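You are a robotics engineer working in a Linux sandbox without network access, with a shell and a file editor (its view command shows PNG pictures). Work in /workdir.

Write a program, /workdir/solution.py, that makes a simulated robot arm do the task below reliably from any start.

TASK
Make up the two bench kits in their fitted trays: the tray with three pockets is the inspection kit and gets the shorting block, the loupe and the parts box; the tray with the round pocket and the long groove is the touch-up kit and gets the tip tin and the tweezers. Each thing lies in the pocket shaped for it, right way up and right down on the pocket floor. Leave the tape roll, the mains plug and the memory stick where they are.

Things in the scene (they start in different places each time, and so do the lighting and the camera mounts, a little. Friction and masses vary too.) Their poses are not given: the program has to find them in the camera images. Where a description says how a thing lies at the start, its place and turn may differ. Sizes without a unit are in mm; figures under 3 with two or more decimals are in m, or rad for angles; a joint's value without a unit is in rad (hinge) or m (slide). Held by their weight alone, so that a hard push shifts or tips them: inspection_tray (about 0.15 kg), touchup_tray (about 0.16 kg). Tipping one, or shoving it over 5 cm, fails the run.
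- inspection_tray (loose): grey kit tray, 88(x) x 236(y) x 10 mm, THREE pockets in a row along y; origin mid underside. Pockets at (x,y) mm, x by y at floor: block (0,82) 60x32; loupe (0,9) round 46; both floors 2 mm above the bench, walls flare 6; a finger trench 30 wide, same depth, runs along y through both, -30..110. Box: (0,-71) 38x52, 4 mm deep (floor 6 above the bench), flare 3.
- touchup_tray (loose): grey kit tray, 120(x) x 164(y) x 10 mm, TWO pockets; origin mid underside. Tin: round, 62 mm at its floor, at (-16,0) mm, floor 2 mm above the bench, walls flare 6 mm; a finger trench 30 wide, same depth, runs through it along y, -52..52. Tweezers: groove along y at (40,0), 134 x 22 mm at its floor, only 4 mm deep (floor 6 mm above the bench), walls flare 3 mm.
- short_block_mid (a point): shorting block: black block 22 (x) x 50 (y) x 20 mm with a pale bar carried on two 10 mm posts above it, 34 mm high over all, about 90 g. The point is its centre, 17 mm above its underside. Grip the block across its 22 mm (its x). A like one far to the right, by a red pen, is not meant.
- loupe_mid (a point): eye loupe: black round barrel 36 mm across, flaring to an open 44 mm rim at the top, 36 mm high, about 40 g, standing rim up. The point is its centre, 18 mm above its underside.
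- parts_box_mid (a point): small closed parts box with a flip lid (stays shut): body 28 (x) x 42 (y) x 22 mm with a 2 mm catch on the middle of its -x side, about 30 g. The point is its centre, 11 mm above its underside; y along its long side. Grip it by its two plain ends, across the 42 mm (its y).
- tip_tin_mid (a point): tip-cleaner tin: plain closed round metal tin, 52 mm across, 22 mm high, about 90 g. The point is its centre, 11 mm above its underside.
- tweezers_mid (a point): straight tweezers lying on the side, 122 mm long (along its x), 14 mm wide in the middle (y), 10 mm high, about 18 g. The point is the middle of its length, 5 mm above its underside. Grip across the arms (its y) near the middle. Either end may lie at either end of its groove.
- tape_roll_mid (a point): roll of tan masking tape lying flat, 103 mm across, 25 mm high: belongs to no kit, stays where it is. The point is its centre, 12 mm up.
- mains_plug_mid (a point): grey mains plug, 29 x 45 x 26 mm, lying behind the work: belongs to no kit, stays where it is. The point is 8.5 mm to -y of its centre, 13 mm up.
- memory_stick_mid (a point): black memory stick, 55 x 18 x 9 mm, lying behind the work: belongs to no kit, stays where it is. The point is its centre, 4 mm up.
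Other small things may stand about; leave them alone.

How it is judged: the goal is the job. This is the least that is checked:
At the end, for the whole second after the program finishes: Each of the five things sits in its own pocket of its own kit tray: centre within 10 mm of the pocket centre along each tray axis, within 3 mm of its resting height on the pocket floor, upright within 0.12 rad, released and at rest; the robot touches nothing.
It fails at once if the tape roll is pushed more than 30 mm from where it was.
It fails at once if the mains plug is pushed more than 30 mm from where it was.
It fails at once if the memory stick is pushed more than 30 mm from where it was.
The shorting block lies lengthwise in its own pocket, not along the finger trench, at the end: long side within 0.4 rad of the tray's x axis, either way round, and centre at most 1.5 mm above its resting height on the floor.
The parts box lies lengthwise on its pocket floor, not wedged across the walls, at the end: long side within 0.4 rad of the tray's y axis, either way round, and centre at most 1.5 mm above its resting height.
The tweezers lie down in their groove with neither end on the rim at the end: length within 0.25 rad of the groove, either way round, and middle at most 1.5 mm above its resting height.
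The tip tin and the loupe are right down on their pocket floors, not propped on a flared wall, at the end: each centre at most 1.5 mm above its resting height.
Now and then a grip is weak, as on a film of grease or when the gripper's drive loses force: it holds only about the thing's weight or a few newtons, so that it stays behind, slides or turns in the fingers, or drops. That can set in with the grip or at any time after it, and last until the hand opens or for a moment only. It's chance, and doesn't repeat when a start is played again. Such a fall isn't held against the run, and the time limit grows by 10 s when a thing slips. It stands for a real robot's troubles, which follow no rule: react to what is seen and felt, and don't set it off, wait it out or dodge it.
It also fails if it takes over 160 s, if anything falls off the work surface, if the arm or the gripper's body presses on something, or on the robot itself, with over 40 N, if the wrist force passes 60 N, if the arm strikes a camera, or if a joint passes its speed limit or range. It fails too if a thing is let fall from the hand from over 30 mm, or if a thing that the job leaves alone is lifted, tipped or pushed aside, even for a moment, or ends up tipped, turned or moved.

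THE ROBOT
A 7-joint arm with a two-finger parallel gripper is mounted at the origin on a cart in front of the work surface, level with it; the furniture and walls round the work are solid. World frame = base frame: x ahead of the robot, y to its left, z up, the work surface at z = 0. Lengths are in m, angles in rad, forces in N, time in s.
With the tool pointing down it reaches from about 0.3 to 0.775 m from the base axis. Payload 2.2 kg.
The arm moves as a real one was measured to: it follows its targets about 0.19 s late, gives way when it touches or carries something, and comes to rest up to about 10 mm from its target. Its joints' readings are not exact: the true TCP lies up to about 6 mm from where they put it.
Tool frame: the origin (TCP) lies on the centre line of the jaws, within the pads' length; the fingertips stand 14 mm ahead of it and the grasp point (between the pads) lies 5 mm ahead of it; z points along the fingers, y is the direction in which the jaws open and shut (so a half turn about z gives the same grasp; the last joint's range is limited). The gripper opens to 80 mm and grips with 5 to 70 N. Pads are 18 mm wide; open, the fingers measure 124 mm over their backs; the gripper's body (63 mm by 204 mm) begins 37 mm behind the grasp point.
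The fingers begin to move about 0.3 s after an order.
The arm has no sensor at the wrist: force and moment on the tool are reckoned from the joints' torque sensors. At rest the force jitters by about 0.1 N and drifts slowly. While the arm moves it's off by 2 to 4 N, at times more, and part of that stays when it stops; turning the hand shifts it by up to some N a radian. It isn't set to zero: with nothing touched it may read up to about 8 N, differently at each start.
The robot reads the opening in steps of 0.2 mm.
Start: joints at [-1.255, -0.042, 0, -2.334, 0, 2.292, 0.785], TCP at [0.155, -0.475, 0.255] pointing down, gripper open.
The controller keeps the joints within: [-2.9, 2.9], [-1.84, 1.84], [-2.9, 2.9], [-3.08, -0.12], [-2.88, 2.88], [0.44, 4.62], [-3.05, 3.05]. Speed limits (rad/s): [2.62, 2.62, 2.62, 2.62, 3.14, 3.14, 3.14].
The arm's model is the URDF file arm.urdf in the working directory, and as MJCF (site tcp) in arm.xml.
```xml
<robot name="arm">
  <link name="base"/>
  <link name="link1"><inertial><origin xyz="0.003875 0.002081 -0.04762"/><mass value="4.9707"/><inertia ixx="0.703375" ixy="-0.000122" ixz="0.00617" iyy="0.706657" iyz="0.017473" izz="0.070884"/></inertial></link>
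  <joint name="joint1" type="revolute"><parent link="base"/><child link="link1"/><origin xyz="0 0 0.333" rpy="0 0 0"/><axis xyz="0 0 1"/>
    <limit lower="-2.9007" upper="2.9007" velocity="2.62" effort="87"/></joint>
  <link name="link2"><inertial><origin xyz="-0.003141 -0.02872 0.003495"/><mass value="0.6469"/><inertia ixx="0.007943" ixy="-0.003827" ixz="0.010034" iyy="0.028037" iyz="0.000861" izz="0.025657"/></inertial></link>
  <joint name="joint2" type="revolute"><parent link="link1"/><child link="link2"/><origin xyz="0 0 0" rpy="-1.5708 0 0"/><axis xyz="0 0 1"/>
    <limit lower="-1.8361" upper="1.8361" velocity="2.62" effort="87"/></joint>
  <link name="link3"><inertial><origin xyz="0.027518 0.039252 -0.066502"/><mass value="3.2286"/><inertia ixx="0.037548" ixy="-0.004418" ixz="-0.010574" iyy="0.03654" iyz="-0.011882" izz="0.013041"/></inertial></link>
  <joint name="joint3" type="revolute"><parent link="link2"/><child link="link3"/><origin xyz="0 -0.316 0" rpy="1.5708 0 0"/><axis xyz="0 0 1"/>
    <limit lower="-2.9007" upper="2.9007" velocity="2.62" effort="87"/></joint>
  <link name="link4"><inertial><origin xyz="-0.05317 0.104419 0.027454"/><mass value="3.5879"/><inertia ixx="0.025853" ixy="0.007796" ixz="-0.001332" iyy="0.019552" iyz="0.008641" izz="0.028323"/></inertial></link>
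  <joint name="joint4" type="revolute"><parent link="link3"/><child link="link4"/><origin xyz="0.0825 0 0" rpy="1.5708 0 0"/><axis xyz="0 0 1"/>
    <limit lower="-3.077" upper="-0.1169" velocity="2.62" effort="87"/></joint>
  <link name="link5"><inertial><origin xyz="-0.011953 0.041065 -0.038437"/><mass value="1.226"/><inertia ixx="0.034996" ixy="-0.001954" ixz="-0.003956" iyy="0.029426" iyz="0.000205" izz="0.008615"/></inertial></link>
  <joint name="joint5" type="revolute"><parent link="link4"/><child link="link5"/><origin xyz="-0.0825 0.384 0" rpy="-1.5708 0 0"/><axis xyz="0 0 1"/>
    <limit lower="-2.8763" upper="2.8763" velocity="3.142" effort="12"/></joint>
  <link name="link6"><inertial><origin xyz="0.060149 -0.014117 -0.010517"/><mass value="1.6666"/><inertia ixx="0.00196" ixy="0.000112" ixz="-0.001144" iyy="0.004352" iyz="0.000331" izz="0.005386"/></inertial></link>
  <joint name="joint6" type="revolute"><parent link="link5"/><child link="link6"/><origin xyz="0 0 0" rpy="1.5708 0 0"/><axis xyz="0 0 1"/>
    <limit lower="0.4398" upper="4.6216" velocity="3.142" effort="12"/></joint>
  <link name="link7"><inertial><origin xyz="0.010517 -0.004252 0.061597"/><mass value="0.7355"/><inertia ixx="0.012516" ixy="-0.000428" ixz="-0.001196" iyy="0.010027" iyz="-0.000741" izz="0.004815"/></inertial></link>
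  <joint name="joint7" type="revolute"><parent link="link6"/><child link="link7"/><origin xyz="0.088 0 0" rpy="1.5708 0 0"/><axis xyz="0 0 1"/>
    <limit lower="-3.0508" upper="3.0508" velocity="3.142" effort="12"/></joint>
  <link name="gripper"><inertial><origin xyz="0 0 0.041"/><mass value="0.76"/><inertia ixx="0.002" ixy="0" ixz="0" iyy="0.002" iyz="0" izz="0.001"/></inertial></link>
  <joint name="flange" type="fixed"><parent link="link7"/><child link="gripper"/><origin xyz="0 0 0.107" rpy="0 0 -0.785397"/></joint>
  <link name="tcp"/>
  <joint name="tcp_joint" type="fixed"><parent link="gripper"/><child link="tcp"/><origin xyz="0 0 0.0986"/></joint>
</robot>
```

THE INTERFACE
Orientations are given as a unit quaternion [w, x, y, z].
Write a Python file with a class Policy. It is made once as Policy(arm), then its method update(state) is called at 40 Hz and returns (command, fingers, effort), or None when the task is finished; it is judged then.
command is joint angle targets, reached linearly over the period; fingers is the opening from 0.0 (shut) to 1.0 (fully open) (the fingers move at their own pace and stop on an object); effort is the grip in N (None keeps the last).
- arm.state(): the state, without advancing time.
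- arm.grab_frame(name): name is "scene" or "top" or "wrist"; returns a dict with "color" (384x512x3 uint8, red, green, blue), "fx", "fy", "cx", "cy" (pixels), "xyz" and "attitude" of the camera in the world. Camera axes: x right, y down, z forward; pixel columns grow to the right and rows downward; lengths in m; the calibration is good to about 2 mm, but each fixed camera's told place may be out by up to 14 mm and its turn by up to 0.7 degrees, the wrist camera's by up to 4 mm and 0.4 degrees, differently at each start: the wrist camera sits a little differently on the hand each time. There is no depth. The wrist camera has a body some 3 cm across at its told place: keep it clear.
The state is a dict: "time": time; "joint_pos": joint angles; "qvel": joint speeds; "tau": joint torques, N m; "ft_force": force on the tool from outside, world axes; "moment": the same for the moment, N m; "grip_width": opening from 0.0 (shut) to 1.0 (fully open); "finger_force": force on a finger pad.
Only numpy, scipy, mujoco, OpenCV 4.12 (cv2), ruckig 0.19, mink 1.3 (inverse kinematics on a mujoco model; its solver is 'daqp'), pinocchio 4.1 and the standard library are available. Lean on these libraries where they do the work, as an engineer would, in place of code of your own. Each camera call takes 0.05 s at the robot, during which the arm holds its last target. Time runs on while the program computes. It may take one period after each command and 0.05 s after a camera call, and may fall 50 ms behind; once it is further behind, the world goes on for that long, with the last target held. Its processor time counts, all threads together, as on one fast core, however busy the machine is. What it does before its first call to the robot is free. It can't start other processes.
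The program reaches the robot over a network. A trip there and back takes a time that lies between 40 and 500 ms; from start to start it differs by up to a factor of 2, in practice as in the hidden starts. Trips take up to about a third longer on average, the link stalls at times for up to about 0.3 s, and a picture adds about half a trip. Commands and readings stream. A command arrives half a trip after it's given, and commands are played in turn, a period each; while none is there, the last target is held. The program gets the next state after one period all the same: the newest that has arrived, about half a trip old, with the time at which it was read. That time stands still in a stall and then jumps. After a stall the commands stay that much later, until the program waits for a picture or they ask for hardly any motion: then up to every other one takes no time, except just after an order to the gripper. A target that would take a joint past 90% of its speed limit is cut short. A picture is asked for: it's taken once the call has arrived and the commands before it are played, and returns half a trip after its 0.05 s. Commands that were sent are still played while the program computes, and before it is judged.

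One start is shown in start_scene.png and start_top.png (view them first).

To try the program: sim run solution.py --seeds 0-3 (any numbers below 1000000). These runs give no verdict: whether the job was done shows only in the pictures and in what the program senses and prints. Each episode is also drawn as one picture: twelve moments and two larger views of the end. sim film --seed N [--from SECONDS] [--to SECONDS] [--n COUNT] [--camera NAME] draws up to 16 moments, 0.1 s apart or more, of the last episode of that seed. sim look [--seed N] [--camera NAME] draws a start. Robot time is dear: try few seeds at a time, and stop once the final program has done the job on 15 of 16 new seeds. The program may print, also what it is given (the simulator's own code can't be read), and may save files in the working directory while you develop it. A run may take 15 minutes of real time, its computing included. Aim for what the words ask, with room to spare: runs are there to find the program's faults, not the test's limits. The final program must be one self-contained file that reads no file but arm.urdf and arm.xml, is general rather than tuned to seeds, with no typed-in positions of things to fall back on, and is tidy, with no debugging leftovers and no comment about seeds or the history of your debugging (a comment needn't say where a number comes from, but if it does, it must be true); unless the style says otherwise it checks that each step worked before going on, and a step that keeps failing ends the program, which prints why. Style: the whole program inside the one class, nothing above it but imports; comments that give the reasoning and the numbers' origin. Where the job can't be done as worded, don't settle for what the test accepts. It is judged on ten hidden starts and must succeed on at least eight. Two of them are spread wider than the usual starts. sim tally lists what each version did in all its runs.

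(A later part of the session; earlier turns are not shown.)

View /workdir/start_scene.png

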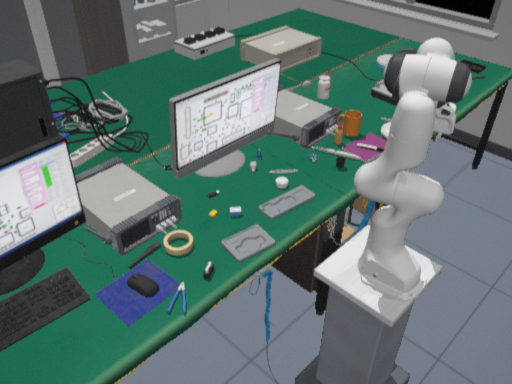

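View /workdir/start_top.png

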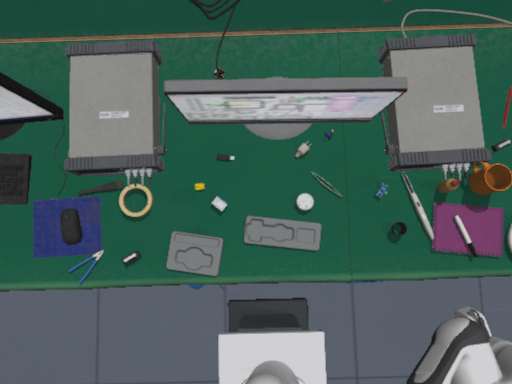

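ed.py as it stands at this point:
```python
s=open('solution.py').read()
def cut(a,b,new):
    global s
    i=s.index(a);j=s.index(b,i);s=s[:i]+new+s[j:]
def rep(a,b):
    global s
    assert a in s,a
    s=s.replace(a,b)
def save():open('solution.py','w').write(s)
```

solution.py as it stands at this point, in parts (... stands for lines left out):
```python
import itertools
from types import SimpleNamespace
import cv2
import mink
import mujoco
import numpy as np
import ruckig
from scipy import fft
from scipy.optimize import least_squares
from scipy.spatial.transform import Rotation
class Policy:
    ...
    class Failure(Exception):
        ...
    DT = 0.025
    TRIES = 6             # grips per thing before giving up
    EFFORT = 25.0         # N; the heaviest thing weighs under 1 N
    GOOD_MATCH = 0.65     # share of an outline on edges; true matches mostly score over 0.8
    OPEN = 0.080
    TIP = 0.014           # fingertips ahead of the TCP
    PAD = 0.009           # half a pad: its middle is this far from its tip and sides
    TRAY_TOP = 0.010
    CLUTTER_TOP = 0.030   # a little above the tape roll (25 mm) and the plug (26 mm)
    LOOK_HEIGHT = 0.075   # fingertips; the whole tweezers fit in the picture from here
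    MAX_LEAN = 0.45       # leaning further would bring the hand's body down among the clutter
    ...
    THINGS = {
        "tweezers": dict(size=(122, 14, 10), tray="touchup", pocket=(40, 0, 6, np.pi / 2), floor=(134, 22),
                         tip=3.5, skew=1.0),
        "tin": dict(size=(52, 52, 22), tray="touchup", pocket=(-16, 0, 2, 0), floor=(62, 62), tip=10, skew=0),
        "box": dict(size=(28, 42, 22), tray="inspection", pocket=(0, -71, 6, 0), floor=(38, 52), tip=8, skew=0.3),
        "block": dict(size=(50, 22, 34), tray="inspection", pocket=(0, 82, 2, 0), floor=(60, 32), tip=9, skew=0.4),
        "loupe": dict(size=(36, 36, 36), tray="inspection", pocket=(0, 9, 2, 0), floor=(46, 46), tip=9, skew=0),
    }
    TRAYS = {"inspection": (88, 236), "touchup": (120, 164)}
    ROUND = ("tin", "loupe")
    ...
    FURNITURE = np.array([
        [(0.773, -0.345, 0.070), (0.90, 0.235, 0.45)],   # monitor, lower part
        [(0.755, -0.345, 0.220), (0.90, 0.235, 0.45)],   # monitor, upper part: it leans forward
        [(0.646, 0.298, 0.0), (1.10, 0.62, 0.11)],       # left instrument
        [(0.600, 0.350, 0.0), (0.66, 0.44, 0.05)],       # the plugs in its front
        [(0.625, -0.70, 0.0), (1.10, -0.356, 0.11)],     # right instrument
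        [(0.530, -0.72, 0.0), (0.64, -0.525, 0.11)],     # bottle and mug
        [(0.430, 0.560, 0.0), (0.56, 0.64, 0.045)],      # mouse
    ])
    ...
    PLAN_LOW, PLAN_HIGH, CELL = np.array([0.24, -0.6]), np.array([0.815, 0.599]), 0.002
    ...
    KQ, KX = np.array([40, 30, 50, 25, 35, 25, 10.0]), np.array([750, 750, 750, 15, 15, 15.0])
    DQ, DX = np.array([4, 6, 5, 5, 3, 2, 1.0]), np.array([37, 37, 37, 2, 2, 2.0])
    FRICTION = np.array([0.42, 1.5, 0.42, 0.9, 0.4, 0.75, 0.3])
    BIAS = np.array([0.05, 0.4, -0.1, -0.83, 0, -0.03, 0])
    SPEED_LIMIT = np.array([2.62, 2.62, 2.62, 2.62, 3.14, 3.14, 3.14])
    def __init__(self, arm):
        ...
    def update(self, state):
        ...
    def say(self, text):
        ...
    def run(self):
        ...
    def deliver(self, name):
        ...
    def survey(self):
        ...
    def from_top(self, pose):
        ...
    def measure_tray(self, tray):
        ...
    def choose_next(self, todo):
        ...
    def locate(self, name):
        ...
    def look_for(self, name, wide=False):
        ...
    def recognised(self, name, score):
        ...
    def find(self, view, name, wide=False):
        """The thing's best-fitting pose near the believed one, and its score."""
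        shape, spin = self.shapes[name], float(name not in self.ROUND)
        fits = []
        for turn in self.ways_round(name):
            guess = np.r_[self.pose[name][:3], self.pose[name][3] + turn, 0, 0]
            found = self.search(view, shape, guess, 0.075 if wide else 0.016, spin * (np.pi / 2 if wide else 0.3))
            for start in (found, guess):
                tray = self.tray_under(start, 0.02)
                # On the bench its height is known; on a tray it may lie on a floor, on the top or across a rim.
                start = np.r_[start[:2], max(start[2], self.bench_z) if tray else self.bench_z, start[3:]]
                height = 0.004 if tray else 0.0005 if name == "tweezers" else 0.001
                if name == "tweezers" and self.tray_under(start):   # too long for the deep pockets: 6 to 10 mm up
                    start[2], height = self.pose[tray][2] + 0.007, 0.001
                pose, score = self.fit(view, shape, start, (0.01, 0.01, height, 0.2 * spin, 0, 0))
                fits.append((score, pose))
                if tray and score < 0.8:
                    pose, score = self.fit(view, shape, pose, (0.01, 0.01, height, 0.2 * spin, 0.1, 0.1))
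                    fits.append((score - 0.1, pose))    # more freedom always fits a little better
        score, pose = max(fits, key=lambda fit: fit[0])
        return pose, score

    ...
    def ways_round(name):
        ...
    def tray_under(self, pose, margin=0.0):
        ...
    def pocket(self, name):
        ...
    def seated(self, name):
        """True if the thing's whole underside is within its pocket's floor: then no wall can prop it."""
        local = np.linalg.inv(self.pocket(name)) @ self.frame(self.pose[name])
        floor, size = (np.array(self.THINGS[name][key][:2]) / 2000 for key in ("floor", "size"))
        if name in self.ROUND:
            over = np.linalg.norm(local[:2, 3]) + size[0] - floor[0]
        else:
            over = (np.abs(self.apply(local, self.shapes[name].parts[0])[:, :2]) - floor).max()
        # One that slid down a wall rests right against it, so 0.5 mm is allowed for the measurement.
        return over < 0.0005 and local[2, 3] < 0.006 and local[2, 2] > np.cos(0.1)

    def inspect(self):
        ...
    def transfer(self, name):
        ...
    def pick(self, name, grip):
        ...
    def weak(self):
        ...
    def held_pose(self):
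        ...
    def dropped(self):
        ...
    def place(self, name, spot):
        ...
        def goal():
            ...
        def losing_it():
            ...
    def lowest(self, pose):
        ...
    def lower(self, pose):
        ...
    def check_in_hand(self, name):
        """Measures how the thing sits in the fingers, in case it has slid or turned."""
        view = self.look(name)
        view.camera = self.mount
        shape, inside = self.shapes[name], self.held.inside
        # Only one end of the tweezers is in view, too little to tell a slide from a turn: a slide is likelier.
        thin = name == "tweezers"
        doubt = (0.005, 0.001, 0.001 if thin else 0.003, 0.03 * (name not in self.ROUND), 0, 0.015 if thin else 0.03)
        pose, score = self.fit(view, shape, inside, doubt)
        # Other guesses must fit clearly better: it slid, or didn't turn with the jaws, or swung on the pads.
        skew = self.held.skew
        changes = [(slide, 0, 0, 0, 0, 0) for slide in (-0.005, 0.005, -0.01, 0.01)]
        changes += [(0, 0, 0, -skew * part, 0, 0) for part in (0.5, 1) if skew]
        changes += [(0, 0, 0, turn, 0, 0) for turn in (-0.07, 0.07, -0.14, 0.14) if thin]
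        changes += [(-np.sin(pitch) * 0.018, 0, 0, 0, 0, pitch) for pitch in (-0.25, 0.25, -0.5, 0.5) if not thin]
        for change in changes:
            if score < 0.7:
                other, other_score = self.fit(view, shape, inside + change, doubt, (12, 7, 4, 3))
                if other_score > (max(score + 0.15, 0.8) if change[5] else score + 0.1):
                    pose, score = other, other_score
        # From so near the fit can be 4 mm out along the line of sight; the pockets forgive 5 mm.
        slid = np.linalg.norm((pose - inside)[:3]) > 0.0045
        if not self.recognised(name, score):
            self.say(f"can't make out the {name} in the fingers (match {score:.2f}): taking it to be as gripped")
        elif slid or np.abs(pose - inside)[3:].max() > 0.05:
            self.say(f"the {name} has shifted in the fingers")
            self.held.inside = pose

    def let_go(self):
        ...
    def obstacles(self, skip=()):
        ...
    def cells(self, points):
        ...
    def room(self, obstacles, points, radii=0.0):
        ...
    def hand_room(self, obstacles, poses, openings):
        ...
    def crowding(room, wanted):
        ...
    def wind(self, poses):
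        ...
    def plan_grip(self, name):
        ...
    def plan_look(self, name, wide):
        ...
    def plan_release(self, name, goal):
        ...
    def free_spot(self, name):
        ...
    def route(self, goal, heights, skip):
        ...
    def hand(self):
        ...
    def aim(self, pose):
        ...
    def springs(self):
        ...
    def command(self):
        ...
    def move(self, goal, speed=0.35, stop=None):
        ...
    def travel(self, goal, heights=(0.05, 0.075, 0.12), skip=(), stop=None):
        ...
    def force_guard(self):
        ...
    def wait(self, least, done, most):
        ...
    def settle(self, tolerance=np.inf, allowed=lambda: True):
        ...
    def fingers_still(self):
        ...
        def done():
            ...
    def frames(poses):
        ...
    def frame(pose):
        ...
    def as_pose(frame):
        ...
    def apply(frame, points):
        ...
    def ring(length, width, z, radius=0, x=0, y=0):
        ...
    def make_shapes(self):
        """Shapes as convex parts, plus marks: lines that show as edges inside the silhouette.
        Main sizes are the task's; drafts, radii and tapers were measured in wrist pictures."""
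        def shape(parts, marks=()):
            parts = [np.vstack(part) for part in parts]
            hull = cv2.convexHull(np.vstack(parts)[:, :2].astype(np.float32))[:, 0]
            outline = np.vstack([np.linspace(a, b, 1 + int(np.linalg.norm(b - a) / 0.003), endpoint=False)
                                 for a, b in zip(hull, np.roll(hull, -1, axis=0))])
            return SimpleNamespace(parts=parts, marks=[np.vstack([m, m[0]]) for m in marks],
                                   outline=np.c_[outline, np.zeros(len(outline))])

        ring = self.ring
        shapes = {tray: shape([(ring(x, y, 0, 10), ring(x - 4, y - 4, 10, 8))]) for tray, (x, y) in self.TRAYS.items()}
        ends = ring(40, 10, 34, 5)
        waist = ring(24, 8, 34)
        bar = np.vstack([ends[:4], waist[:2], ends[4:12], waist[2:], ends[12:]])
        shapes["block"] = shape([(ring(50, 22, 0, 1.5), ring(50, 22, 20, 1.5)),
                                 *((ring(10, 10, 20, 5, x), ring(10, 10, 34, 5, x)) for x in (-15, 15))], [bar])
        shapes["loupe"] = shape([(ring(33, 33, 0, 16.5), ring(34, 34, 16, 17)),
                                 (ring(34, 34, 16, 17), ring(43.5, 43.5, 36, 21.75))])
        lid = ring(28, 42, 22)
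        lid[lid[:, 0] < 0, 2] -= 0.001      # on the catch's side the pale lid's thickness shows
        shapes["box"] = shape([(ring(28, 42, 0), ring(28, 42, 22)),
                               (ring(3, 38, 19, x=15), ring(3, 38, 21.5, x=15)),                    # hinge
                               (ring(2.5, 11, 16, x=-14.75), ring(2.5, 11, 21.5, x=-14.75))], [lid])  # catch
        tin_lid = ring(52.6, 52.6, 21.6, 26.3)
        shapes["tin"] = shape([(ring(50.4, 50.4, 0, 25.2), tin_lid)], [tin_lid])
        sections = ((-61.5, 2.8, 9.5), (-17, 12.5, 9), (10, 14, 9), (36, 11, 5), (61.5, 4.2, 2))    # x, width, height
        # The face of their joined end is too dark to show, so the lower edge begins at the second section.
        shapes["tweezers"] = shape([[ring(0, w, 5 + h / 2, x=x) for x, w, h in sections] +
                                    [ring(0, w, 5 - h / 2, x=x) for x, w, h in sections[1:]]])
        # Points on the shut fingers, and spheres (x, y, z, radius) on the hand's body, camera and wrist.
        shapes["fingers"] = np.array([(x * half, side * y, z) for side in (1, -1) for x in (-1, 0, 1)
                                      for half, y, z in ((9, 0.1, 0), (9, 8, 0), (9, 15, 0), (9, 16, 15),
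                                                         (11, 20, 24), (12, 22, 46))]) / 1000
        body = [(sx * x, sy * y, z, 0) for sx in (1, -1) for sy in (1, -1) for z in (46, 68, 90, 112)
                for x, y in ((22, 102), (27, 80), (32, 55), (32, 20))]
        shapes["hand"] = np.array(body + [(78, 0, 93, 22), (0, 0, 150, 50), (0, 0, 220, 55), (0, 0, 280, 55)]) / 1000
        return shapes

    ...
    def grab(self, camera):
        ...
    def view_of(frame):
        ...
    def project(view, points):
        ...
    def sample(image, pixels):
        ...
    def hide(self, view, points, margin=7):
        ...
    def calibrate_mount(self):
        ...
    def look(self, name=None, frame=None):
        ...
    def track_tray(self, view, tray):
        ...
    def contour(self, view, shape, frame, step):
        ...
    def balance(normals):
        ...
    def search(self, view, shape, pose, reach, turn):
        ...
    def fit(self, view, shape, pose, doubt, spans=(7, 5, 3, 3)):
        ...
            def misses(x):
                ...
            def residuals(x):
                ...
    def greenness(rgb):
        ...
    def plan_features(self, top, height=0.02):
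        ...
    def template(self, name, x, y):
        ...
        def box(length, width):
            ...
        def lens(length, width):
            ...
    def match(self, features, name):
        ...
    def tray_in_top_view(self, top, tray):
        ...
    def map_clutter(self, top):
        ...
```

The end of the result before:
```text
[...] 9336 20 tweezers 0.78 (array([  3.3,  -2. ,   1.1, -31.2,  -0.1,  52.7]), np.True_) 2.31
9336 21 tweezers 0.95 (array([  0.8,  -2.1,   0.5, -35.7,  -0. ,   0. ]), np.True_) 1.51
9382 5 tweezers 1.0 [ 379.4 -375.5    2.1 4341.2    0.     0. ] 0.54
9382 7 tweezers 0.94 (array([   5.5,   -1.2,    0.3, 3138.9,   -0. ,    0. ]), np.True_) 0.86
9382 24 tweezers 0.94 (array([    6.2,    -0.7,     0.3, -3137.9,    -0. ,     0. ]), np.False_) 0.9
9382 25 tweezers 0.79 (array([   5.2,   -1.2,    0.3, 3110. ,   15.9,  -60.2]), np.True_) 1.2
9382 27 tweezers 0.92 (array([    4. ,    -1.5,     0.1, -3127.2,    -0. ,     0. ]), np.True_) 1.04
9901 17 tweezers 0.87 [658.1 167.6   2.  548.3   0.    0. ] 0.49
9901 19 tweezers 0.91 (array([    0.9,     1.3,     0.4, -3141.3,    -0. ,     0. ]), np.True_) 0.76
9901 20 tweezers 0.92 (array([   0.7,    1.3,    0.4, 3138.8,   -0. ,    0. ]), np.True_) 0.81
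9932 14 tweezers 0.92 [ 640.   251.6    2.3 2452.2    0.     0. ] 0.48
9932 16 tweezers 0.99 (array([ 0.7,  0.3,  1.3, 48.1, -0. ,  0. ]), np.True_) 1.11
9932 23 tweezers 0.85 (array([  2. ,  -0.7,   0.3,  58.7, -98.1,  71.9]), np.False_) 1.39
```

```bash
cd /workdir && python - <<'E'
from ed import *
cut("        # The face of their joined end","        # Points on the shut",'''        shapes["tweezers"] = shape([[ring(0, w, 5 + side * h / 2, x=x) for x, w, h in sections for side in (1, -1)]])
''')
rep('''        # From so near the fit can be 4 mm out along the line of sight; the pockets forgive 5 mm.
        slid = np.linalg.norm((pose - inside)[:3]) > 0.0045
''','''        # From so near a fit can be 4 mm out, and nearly 6 mm along the tweezers: about what the pockets forgive.
        slid = np.linalg.norm((pose - inside)[:3]) > (0.007 if thin else 0.0045)
''')
rep("                if tray and score < 0.8:\n","                if tray and score < 0.8 and name != \"tweezers\":     # a rim tilts them too little to see\n")
save()
E
python inh.py 'old/*.pkl' tweezers | grep -A1 "shifted\|can't";  Q=.86 python replay.py 'old/*.pkl' tweezers | grep  "np\."
```

View /workdir/m.png

```text
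  68.6 s  the tweezers has shifted in the fingers
2311 18 tweezers [62. 63. 50. 74.] [-2.9 -0.3  0.   0.7  0.   0.1] [-20.1  -0.1   0.1  25.3   0.   -0.6] 1.3
--
  66.7 s  the tweezers has shifted in the fingers
3775 18 tweezers [ 5. 29.  3.  4.  4. 18. 12. 88.] [ 0.4  0.  -0.   0.3  0.  -0. ] [ -10.7    1.1    0.1 -171.3    0.     0.6] 1.47
0131 7 tweezers 0.96 (array([ -1.5,  -0.6,   0.9, -33.2,  -0. ,   0. ]), np.True_) 0.58
0131 29 tweezers 0.9 (array([ -0.9,  -0.8,   0.2, -33.7,  -0. ,   0. ]), np.True_) 0.5
1194 7 tweezers 1.0 (array([  -0.2,    1.8,    0.6, 3128.1,   -0. ,    0. ]), np.True_) 0.59
1194 21 tweezers 1.0 (array([  -0.7,    1.5,    0. , 3127.3,   -0. ,    0. ]), np.True_) 0.59
1194 24 tweezers 1.0 (array([  -0.6,    1.7,    0.1, 3130.5,   -0. ,    0. ]), np.True_) 0.67
2311 19 tweezers 0.85 (array([    4.7,    -2.9,     0.3, -3036.3,    -0. ,     0. ]), np.False_) 0.7
2311 21 tweezers 0.71 (array([    0. ,    -1.8,     1.2, -3141.2,    -0. ,     0. ]), np.True_) 0.52
2311 22 tweezers 0.9 (array([   1.9,   -0.7,    0.6, 3120.9,   -0. ,    0. ]), np.True_) 0.58
2570 7 tweezers 0.84 (array([   3. ,    0.9,    0.4, 3119.8,   -0. ,    0. ]), np.True_) 0.66
2570 23 tweezers 1.0 (array([  -0.2,    1.1,    0.1, 3124.2,   -0. ,    0. ]), np.True_) 0.58
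3775 19 tweezers 0.79 (array([   9.8,   -4.3,    1.1, -130.7,   -0. ,    0. ]), np.False_) 0.62
3775 20 tweezers 0.76 (array([   1.4,   -1. ,    0.8, 3064.7,   -0. ,    0. ]), np.True_) 0.53
4228 7 tweezers 0.97 (array([ -1. ,  -1. ,   0.5, -36.9,  -0. ,   0. ]), np.True_) 0.72
4228 23 tweezers 0.88 (array([ -0.3,  -1.3,   0.5, -25.8,  -0. ,   0. ]), np.True_) 0.61
4573 7 tweezers 0.86 (array([    4.4,    -0.5,     0.4, -3141.1,    -0. ,     0. ]), np.True_) 0.58
4573 21 tweezers 0.6 (array([ 3.3,  0.5,  0.9, 23.6, -0. ,  0. ]), np.True_) 0.57
5368 20 tweezers 0.73 (array([-1. , -1.4,  0.7, 19.5, -0. ,  0. ]), np.True_) 0.67
5368 21 tweezers 0.93 (array([-2.5, -1.5,  0.3, 24.8, -0. ,  0. ]), np.True_) 0.51
5613 7 tweezers 0.94 (array([   0.5,   -0.2,    0.1, 3138.2,   -0. ,    0. ]), np.True_) 0.94
5832 7 tweezers 0.96 (array([   -0.3,    -0.7,     0.3, -3117.5,    -0. ,     0. ]), np.True_) 0.95
5832 24 tweezers 0.95 (array([    0.2,    -0.3,     0.3, -3126.2,    -0. ,     0. ]), np.True_) 0.53
6547 7 tweezers 0.86 (array([   -0.5,     0.4,     1.5, -3129.5,    -0. ,     0. ]), np.True_) 0.69
6547 21 tweezers 0.96 (array([    0.5,     0.5,     0.3, -3135. ,    -0. ,     0. ]), np.True_) 0.57
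8709 8 tweezers 0.76 (array([11. ,  1.1,  1.1, 38.5, -0. ,  0. ]), np.False_) 0.56
8709 21 tweezers 0.88 (array([    6. ,     0.6,     0.2, -3131.9,    -0. ,     0. ]), np.False_) 0.57
8709 23 tweezers 0.73 (array([    6. ,     0. ,    -0.2, -3131.7,    -0. ,     0. ]), np.True_) 0.62
9336 20 tweezers 0.77 (array([  -2. ,   -2.8,    1.2, 3108. ,   -0. ,    0. ]), np.True_) 0.6
9336 21 tweezers 0.95 (array([  0.8,  -2.1,   0.5, -35.7,  -0. ,   0. ]), np.True_) 0.64
9382 7 tweezers 0.82 (array([ 10.6,  -2.7,   1.5, -38. ,  -0. ,   0. ]), np.False_) 0.69
9382 24 tweezers 0.94 (array([    6.2,    -0.7,     0.3, -3137.9,    -0. ,     0. ]), np.False_) 0.55
9382 25 tweezers 0.73 (array([   5.5,   -1.4,    0.7, 3135.8,   -0. ,    0. ]), np.True_) 0.83
9382 27 tweezers 0.77 (array([    3.4,    -1.5,     0.7, -3122.4,    -0. ,     0. ]), np.True_) 0.59
9901 19 tweezers 0.91 (array([    0.9,     1.3,     0.4, -3141.3,    -0. ,     0. ]), np.True_) 0.6
9901 20 tweezers 0.92 (array([   0.7,    1.3,    0.4, 3138.8,   -0. ,    0. ]), np.True_) 0.59
9932 16 tweezers 1.0 (array([ 1.7,  0.3,  0.7, 53.3, -0. ,  0. ]), np.True_) 0.62
9932 23 tweezers 0.67 (array([ 1.4,  0.2,  0.7, 54.4, -0. ,  0. ]), np.True_) 0.67
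```

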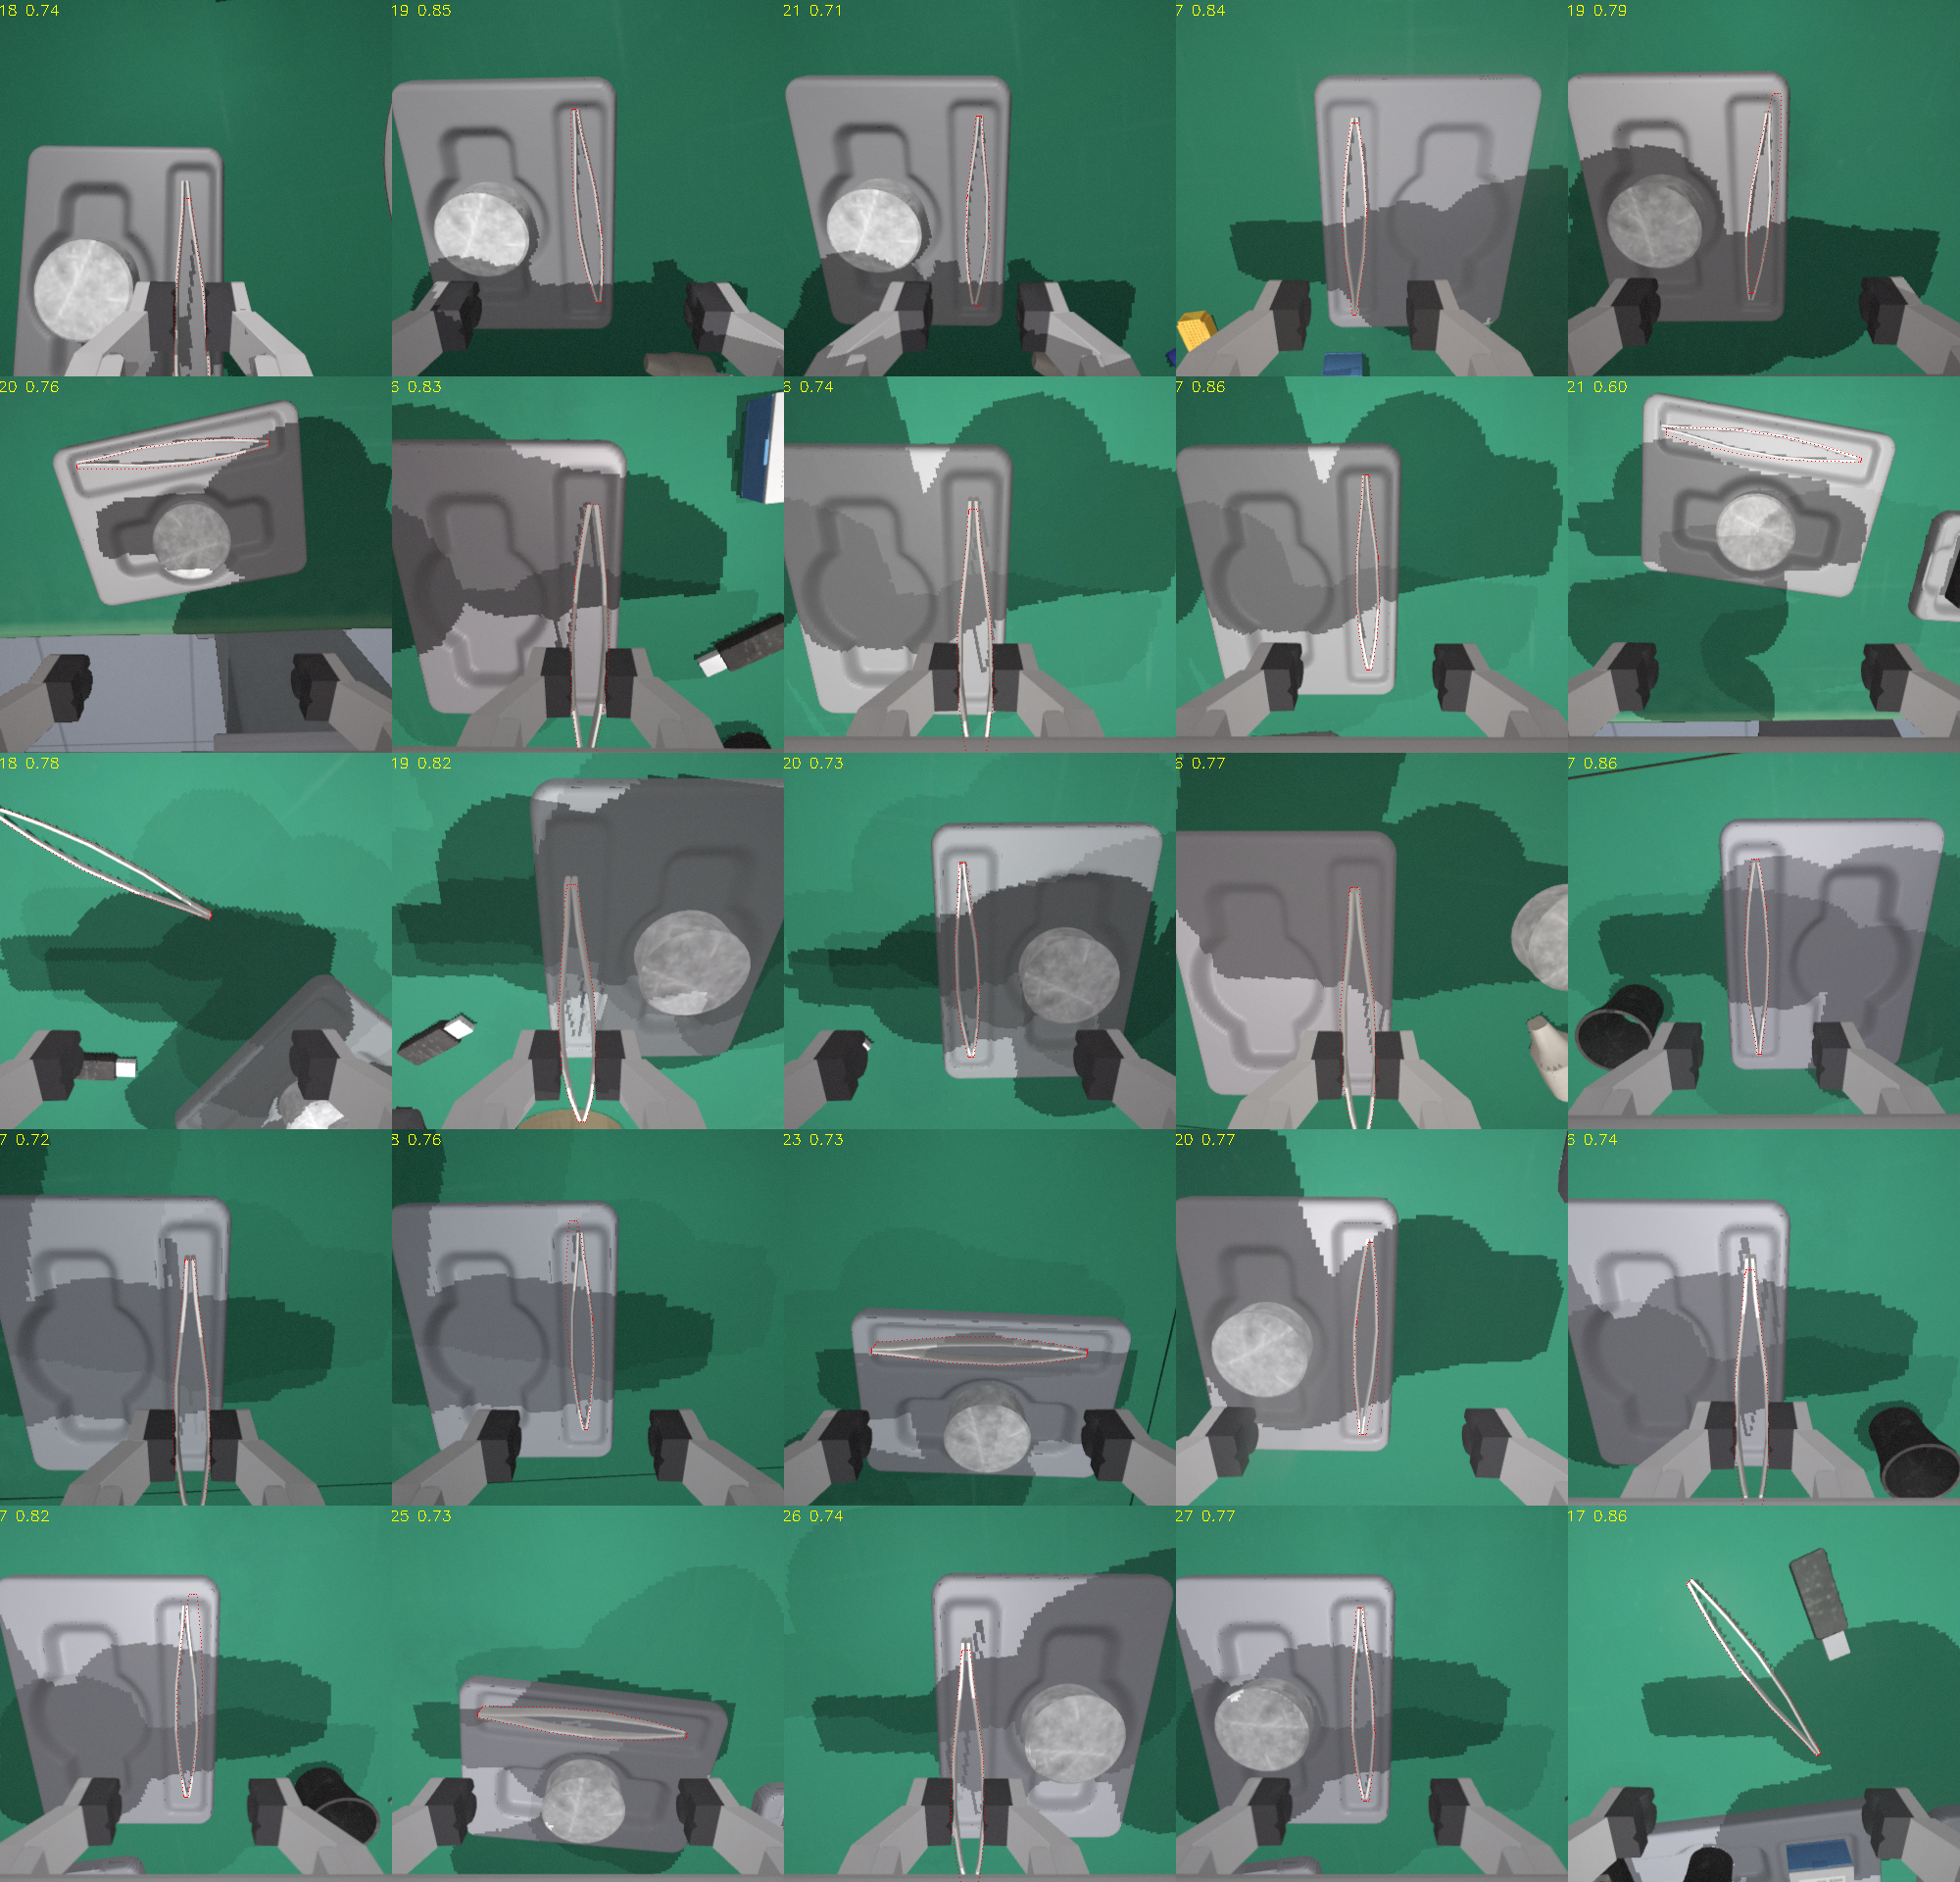

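```bash
cd /workdir && python - <<'E'
from ed import *
rep('''                fits.append((score, pose))
                if tray and score < 0.8 and''','''                # On a tray, with its many lines, the believed way round gets the benefit of the doubt.
                fits.append((score - 0.15 * bool(tray and turn and not wide), pose))
                if tray and not turn and score < 0.8 and''')
save()
E
cat > z3.py <<'E'
import pickle,numpy as np,cv2,glob,itertools
from solution import Policy
from types import SimpleNamespace as N
from multiprocessing import Pool
np.set_printoptions(precision=2,suppress=True,linewidth=200)
C=[]
for fn in sorted(glob.glob('old/*.pkl')):
    log,frs,fits,txt,mount,told=pickle.load(open(fn,'rb'))
    for i in sorted({k for k,n,_,q in fits if n=='tweezers'}):
        f=frs[i]
        p=Policy(None);p.state=f['st'];p.mount=mount;p.told_mount=told;p.pose={k:v.copy() for k,v in f['pose'].items()};p.clutter=np.zeros(p.plan_xy.shape[:2],'u1');p.grab=lambda c:f
        p.bench_z=np.mean([p.pose[t][2] for t in p.TRAYS])
        if f['held']:
            if (fn[-8:-4],i) in(('2311',18),('3775',18),('9336',19)):continue
            p.held=N(**f['held']);v=p.look('tweezers');v.camera=mount;C.append((p,v,p.held.inside,2))
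        else:
            v=p.look('tweezers');pose,q=p.find(v,'tweezers');C.append((p,v,pose,int(bool(p.tray_under(pose)))))
def mk(P):
    r=Policy.ring;x0,w0,xn,wn,x1,w1,x2,w2,x3,w3,x4,w4,h0,h1,h2,h3,h4=P
    S=[(x0,w0,h0),(xn,wn,h0),(x1,w1,h1),(x2,w2,h2),(x3,w3,h3),(x4,w4,h4)]
    return N(parts=[np.vstack([r(0,w,5+s*h/2,x=x) for x,w,h in T for s in(1,-1)]) for T in(S[1:],S[:2])],marks=[])
def ev(P,show=0):
    sh=mk(P);R=[]
    for p,v,pose,k in C:
        o,q=p.fit(v,sh,pose,(.005,.003,.001,.03,0,0));R.append((k,q,(o-pose)[0]*1e3))
    R=np.array(R)
    if show:print([R[R[:,0]==k,1].mean().round(3) for k in range(3)],[R[R[:,0]==k,1].min().round(3) for k in range(3)],R[R[:,0]==2,2])
    return R[:,1].mean()
P=np.array([-61,3.2,-50,3.8,-17,12.5,10,14,36,11,61.5,4.2,9,9,9,5,2.])
st=np.array([.7,.5,4,.5,4,.6,4,.5,4,.6,.7,.5,1.5,1.5,1,1.5,1])
best=ev(P,1)
import os;print(os.cpu_count(),len(C))
for it in range(2):
    for k in range(len(P)):
        for s in(1,-1):
            Q=P.copy();Q[k]+=s*st[k];e=ev(Q)
            if e>best+.002:best,P=e,Q;break
    print(P);ev(P,1)
E
time python z3.py
```

```text
[np.float64(0.966), np.float64(0.917), np.float64(0.902)] [np.float64(0.732), np.float64(0.547), np.float64(0.775)] [-2.28 -0.92 -1.   -1.04 -1.26 -0.54 -1.77 -1.19  0.2  -1.08  0.22 -0.53 -2.36 -1.78 -0.96]
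4 69
[-61.    3.2 -54.    3.8 -17.   12.5  10.   13.5  32.   11.   61.5   4.2   9.    9.    9.    5.    2. ]
[np.float64(0.98), np.float64(0.935), np.float64(0.944)] [np.float64(0.825), np.float64(0.601), np.float64(0.838)] [-0.89 -0.89 -0.96 -1.02 -1.21 -0.57  0.16 -1.18  0.21 -1.07  0.2  -0.53 -2.39 -1.79 -0.95]
[-61.    2.7 -54.    3.8 -17.   12.5  10.   13.5  32.   11.   61.5   4.2   9.    9.    9.    5.    2. ]
[np.float64(0.979), np.float64(0.936), np.float64(0.95)] [np.float64(0.825), np.float64(0.56), np.float64(0.824)] [-0.89 -0.89 -0.95 -1.02 -1.21 -0.56  0.13 -1.18  0.22 -1.07  0.19 -0.52 -2.38 -1.79 -0.96]

real	6m50.808s
user	6m45.091s
sys	0m6.098s
```

```bash
cd /workdir && python - <<'E'
from ed import *
cut("        sections = ((-61.5","        # Points on the shut",'''        # The tweezers' sections (x, width, height), from the neck at their joined end to the points.
        sections = ((-61, 3, 9), (-54, 3.8, 9), (-17, 12.5, 9), (10, 13.5, 9), (32, 11, 5), (61.5, 4.2, 2))
        shapes["tweezers"] = shape([[ring(0, w, 5 + side * h / 2, x=x) for x, w, h in part for side in (1, -1)]
                                    for part in (sections[1:], sections[:2])])
''')
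rep('''        # From so near a fit can be 4 mm out, and nearly 6 mm along the tweezers: about what the pockets forgive.
        slid = np.linalg.norm((pose - inside)[:3]) > (0.007 if thin else 0.0045)
''','''        # From so near a fit can be 4 mm out along the line of sight; the pockets forgive 5 mm.
        slid = np.linalg.norm((pose - inside)[:3]) > 0.0045
''')
rep("over = (np.abs(self.apply(local, self.shapes[name].parts[0])[:, :2]) - floor).max()","""# The box's hinge and catch overhang the floor without touching the walls.
            outline = self.shapes[name].parts[0] if name == "box" else self.shapes[name].outline
            over = (np.abs(self.apply(local, outline)[:, :2]) - floor).max()""")
save()
E
python inh.py 'old/*.pkl' tweezers | grep -A1 "shifted\|can't";  Q=.86 python replay.py 'old/*.pkl' tweezers | grep -v held
```

```text
  68.6 s  can't make out the tweezers in the fingers (match 0.65): taking it to be as gripped
2311 18 tweezers [44. 65. 42. 71. 36. 32. 63. 36. 37.] [ 0.  -0.3 -0.  -4.9  0.   0.1] [0. 0. 0. 0. 0. 0.] 2.32
--
  66.7 s  the tweezers has shifted in the fingers
3775 18 tweezers [ 3. 27.  5.  4.  5. 29. 32. 79.] [ 0.3 -0.1 -0.  -3.4  0.  -0. ] [  -6.7    0.7   -0.  -182.9    0.     0.2] 1.37
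0131 5 tweezers 1.0 [ 382.6  380.     2.3 1359.5    0.     0. ] 0.97
0131 7 tweezers 0.99 (array([ -1.4,  -0.8,   1.5, -29.1,  -0. ,   0. ]), np.True_) 0.99
0131 29 tweezers 1.0 (array([ -1.2,  -1.1,   0.5, -29.1,  -0. ,   0. ]), np.True_) 1.27
1194 5 tweezers 1.0 [ 450.1 -388.2    0.2 -403.1    0.     0. ] 1.41
1194 7 tweezers 1.0 (array([  -0.3,    1.8,    1.3, 3127. ,   -0. ,    0. ]), np.True_) 1.38
1194 21 tweezers 1.0 (array([  -0.5,    1.5,    0.6, 3127.6,   -0. ,    0. ]), np.True_) 1.08
1194 24 tweezers 1.0 (array([  -0.3,    1.5,    0.6, 3128.1,   -0. ,    0. ]), np.True_) 1.15
2311 17 tweezers 0.92 [ 696.4  -78.2    2.4 4644.5    0.     0. ] 0.84
  68.6 s  can't make out the tweezers in the fingers (match 0.65): taking it to be as gripped
2311 19 tweezers 0.85 (array([    5.1,    -3. ,     0.6, -3036.1,    -0. ,     0. ]), np.False_) 1.03
2311 21 tweezers 0.98 (array([   0.6,   -1. ,    0. , 3116.7,   -0. ,    0. ]), np.True_) 0.93
2311 22 tweezers 0.99 (array([   2.2,   -1.1,    1.2, 3115.3,   -0. ,    0. ]), np.True_) 0.65
2570 5 tweezers 1.0 [  583.2  -133.     -0.2 -1089.5     0.      0. ] 0.53
2570 7 tweezers 0.83 (array([   0.4,    1.2,    0.8, 3125.1,   -0. ,    0. ]), np.True_) 0.72
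2570 23 tweezers 1.0 (array([   0.1,    1.1,    0.7, 3124.4,   -0. ,    0. ]), np.True_) 0.64
3775 17 tweezers 0.87 [ 683.8 -147.     2.  4600.8    0.     0. ] 0.72
  66.7 s  the tweezers has shifted in the fingers
3775 19 tweezers 0.81 (array([  -2.5,   -1.3,    0.8, 3041.1,   -0. ,    0. ]), np.True_) 0.9
3775 20 tweezers 0.96 (array([   1.5,   -1.7,    1.2, 3046.2,   -0. ,    0. ]), np.True_) 1.42
4228 5 tweezers 1.0 [383.3 366.3   2.1 951.1   0.    0. ] 1.04
4228 7 tweezers 0.99 (array([ -1. ,  -1. ,   1.1, -32. ,  -0. ,   0. ]), np.True_) 1.3
4228 23 tweezers 0.94 (array([ -0.6,  -1.2,   0.9, -29.7,  -0. ,   0. ]), np.True_) 1.19
4573 5 tweezers 0.99 [ 616.3 -114.9    2.3 4283.6    0.     0. ] 1.15
4573 7 tweezers 1.0 (array([    4.8,    -0.3,     0.2, -3131.3,    -0. ,     0. ]), np.True_) 1.35
4573 21 tweezers 0.92 (array([    5.7,    -0.4,     0.7, -3131.9,    -0. ,     0. ]), np.True_) 1.37
5368 17 tweezers 0.85 [ 710.2  141.4    2.1 4237.5    0.     0. ] 1.26
5368 18 tweezers 0.79 [ 709.7  144.1    2.1 3459.4    0.     0. ] 1.19
5368 20 tweezers 0.97 (array([-1.6, -1.4,  0.3, 28.3, -0. ,  0. ]), np.True_) 1.4
5368 21 tweezers 0.99 (array([-2.9, -1.8,  1. , 27.5, -0. ,  0. ]), np.True_) 1.24
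5613 5 tweezers 1.0 [ 482.1 -301.8    2.3  -86.1    0.     0. ] 0.66
5613 7 tweezers 1.0 (array([   0.5,    0. ,    0.6, 3139.4,   -0. ,    0. ]), np.True_) 0.75
5832 5 tweezers 1.0 [ 439.8 -442.1    2.3 3471.9    0.     0. ] 0.6
5832 7 tweezers 0.97 (array([    0.2,    -0.6,     0.6, -3120.1,    -0. ,     0. ]), np.True_) 0.63
5832 24 tweezers 0.99 (array([    0.6,    -0.5,     0.7, -3124. ,    -0. ,     0. ]), np.True_) 0.73
6547 5 tweezers 0.99 [  430.2  -358.9     2.2 -1061.4     0.      0. ] 0.84
6547 7 tweezers 0.94 (array([    1.3,     0.4,     0.9, -3138.3,    -0. ,     0. ]), np.True_) 0.8
6547 21 tweezers 0.99 (array([    0.8,     0.2,     0.6, -3140.1,    -0. ,     0. ]), np.True_) 0.78
8709 6 tweezers 1.0 [ 629.1 -265.9    2.9 4613.5    0.     0. ] 0.51
8709 8 tweezers 0.86 (array([    5.5,     0.1,     0.6, -3134.6,    -0. ,     0. ]), np.True_) 0.73
8709 21 tweezers 0.99 (array([    6.3,     0.3,     0.6, -3133.6,    -0. ,     0. ]), np.True_) 0.64
8709 23 tweezers 0.74 (array([    6.3,     0.1,     0.3, -3137.8,    -0. ,     0. ]), np.True_) 0.96
9336 17 tweezers 1.0 [ 544.4  420.9    2.5 1509.9    0.     0. ] 0.9
9336 18 tweezers 1.0 [546.5 415.    2.6 777.2   0.    0. ] 0.65
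9336 20 tweezers 0.93 (array([ -0. ,  -2. ,   0.8, -37.3,  -0. ,   0. ]), np.True_) 1.29
9336 21 tweezers 0.98 (array([  0.5,  -2. ,   1. , -40.5,  -0. ,   0. ]), np.True_) 0.82
9382 5 tweezers 1.0 [ 379.2 -375.9    2.  4344.     0.     0. ] 0.86
9382 7 tweezers 0.94 (array([    5.3,    -1. ,     0.7, -3138.3,    -0. ,     0. ]), np.True_) 0.95
9382 24 tweezers 0.99 (array([    6.5,    -0.8,     0.9, -3139.3,    -0. ,     0. ]), np.False_) 0.94
9382 25 tweezers 0.81 (array([    6.4,    -1.1,     0.1, -3137.6,    -0. ,     0. ]), np.True_) 1.35
9382 27 tweezers 0.83 (array([    3.9,    -1.6,     0.7, -3132.3,    -0. ,     0. ]), np.True_) 0.85
9901 17 tweezers 1.0 [657.9 167.8   2.2 548.1   0.    0. ] 0.6
9901 19 tweezers 0.98 (array([   0.9,    1.1,    1.1, 3134.2,   -0. ,    0. ]), np.True_) 0.77
9901 20 tweezers 0.99 (array([   0.9,    1. ,    0.9, 3134.4,   -0. ,    0. ]), np.True_) 0.66
9932 14 tweezers 0.97 [ 640.5  251.3    2.3 2455.6    0.     0. ] 1.01
9932 16 tweezers 0.99 (array([ 1.1,  0.3,  1.1, 52.4, -0. ,  0. ]), np.True_) 0.75
9932 23 tweezers 0.95 (array([ 0.7, -0.2,  0.5, 52.1, -0. ,  0. ]), np.True_) 0.79
```

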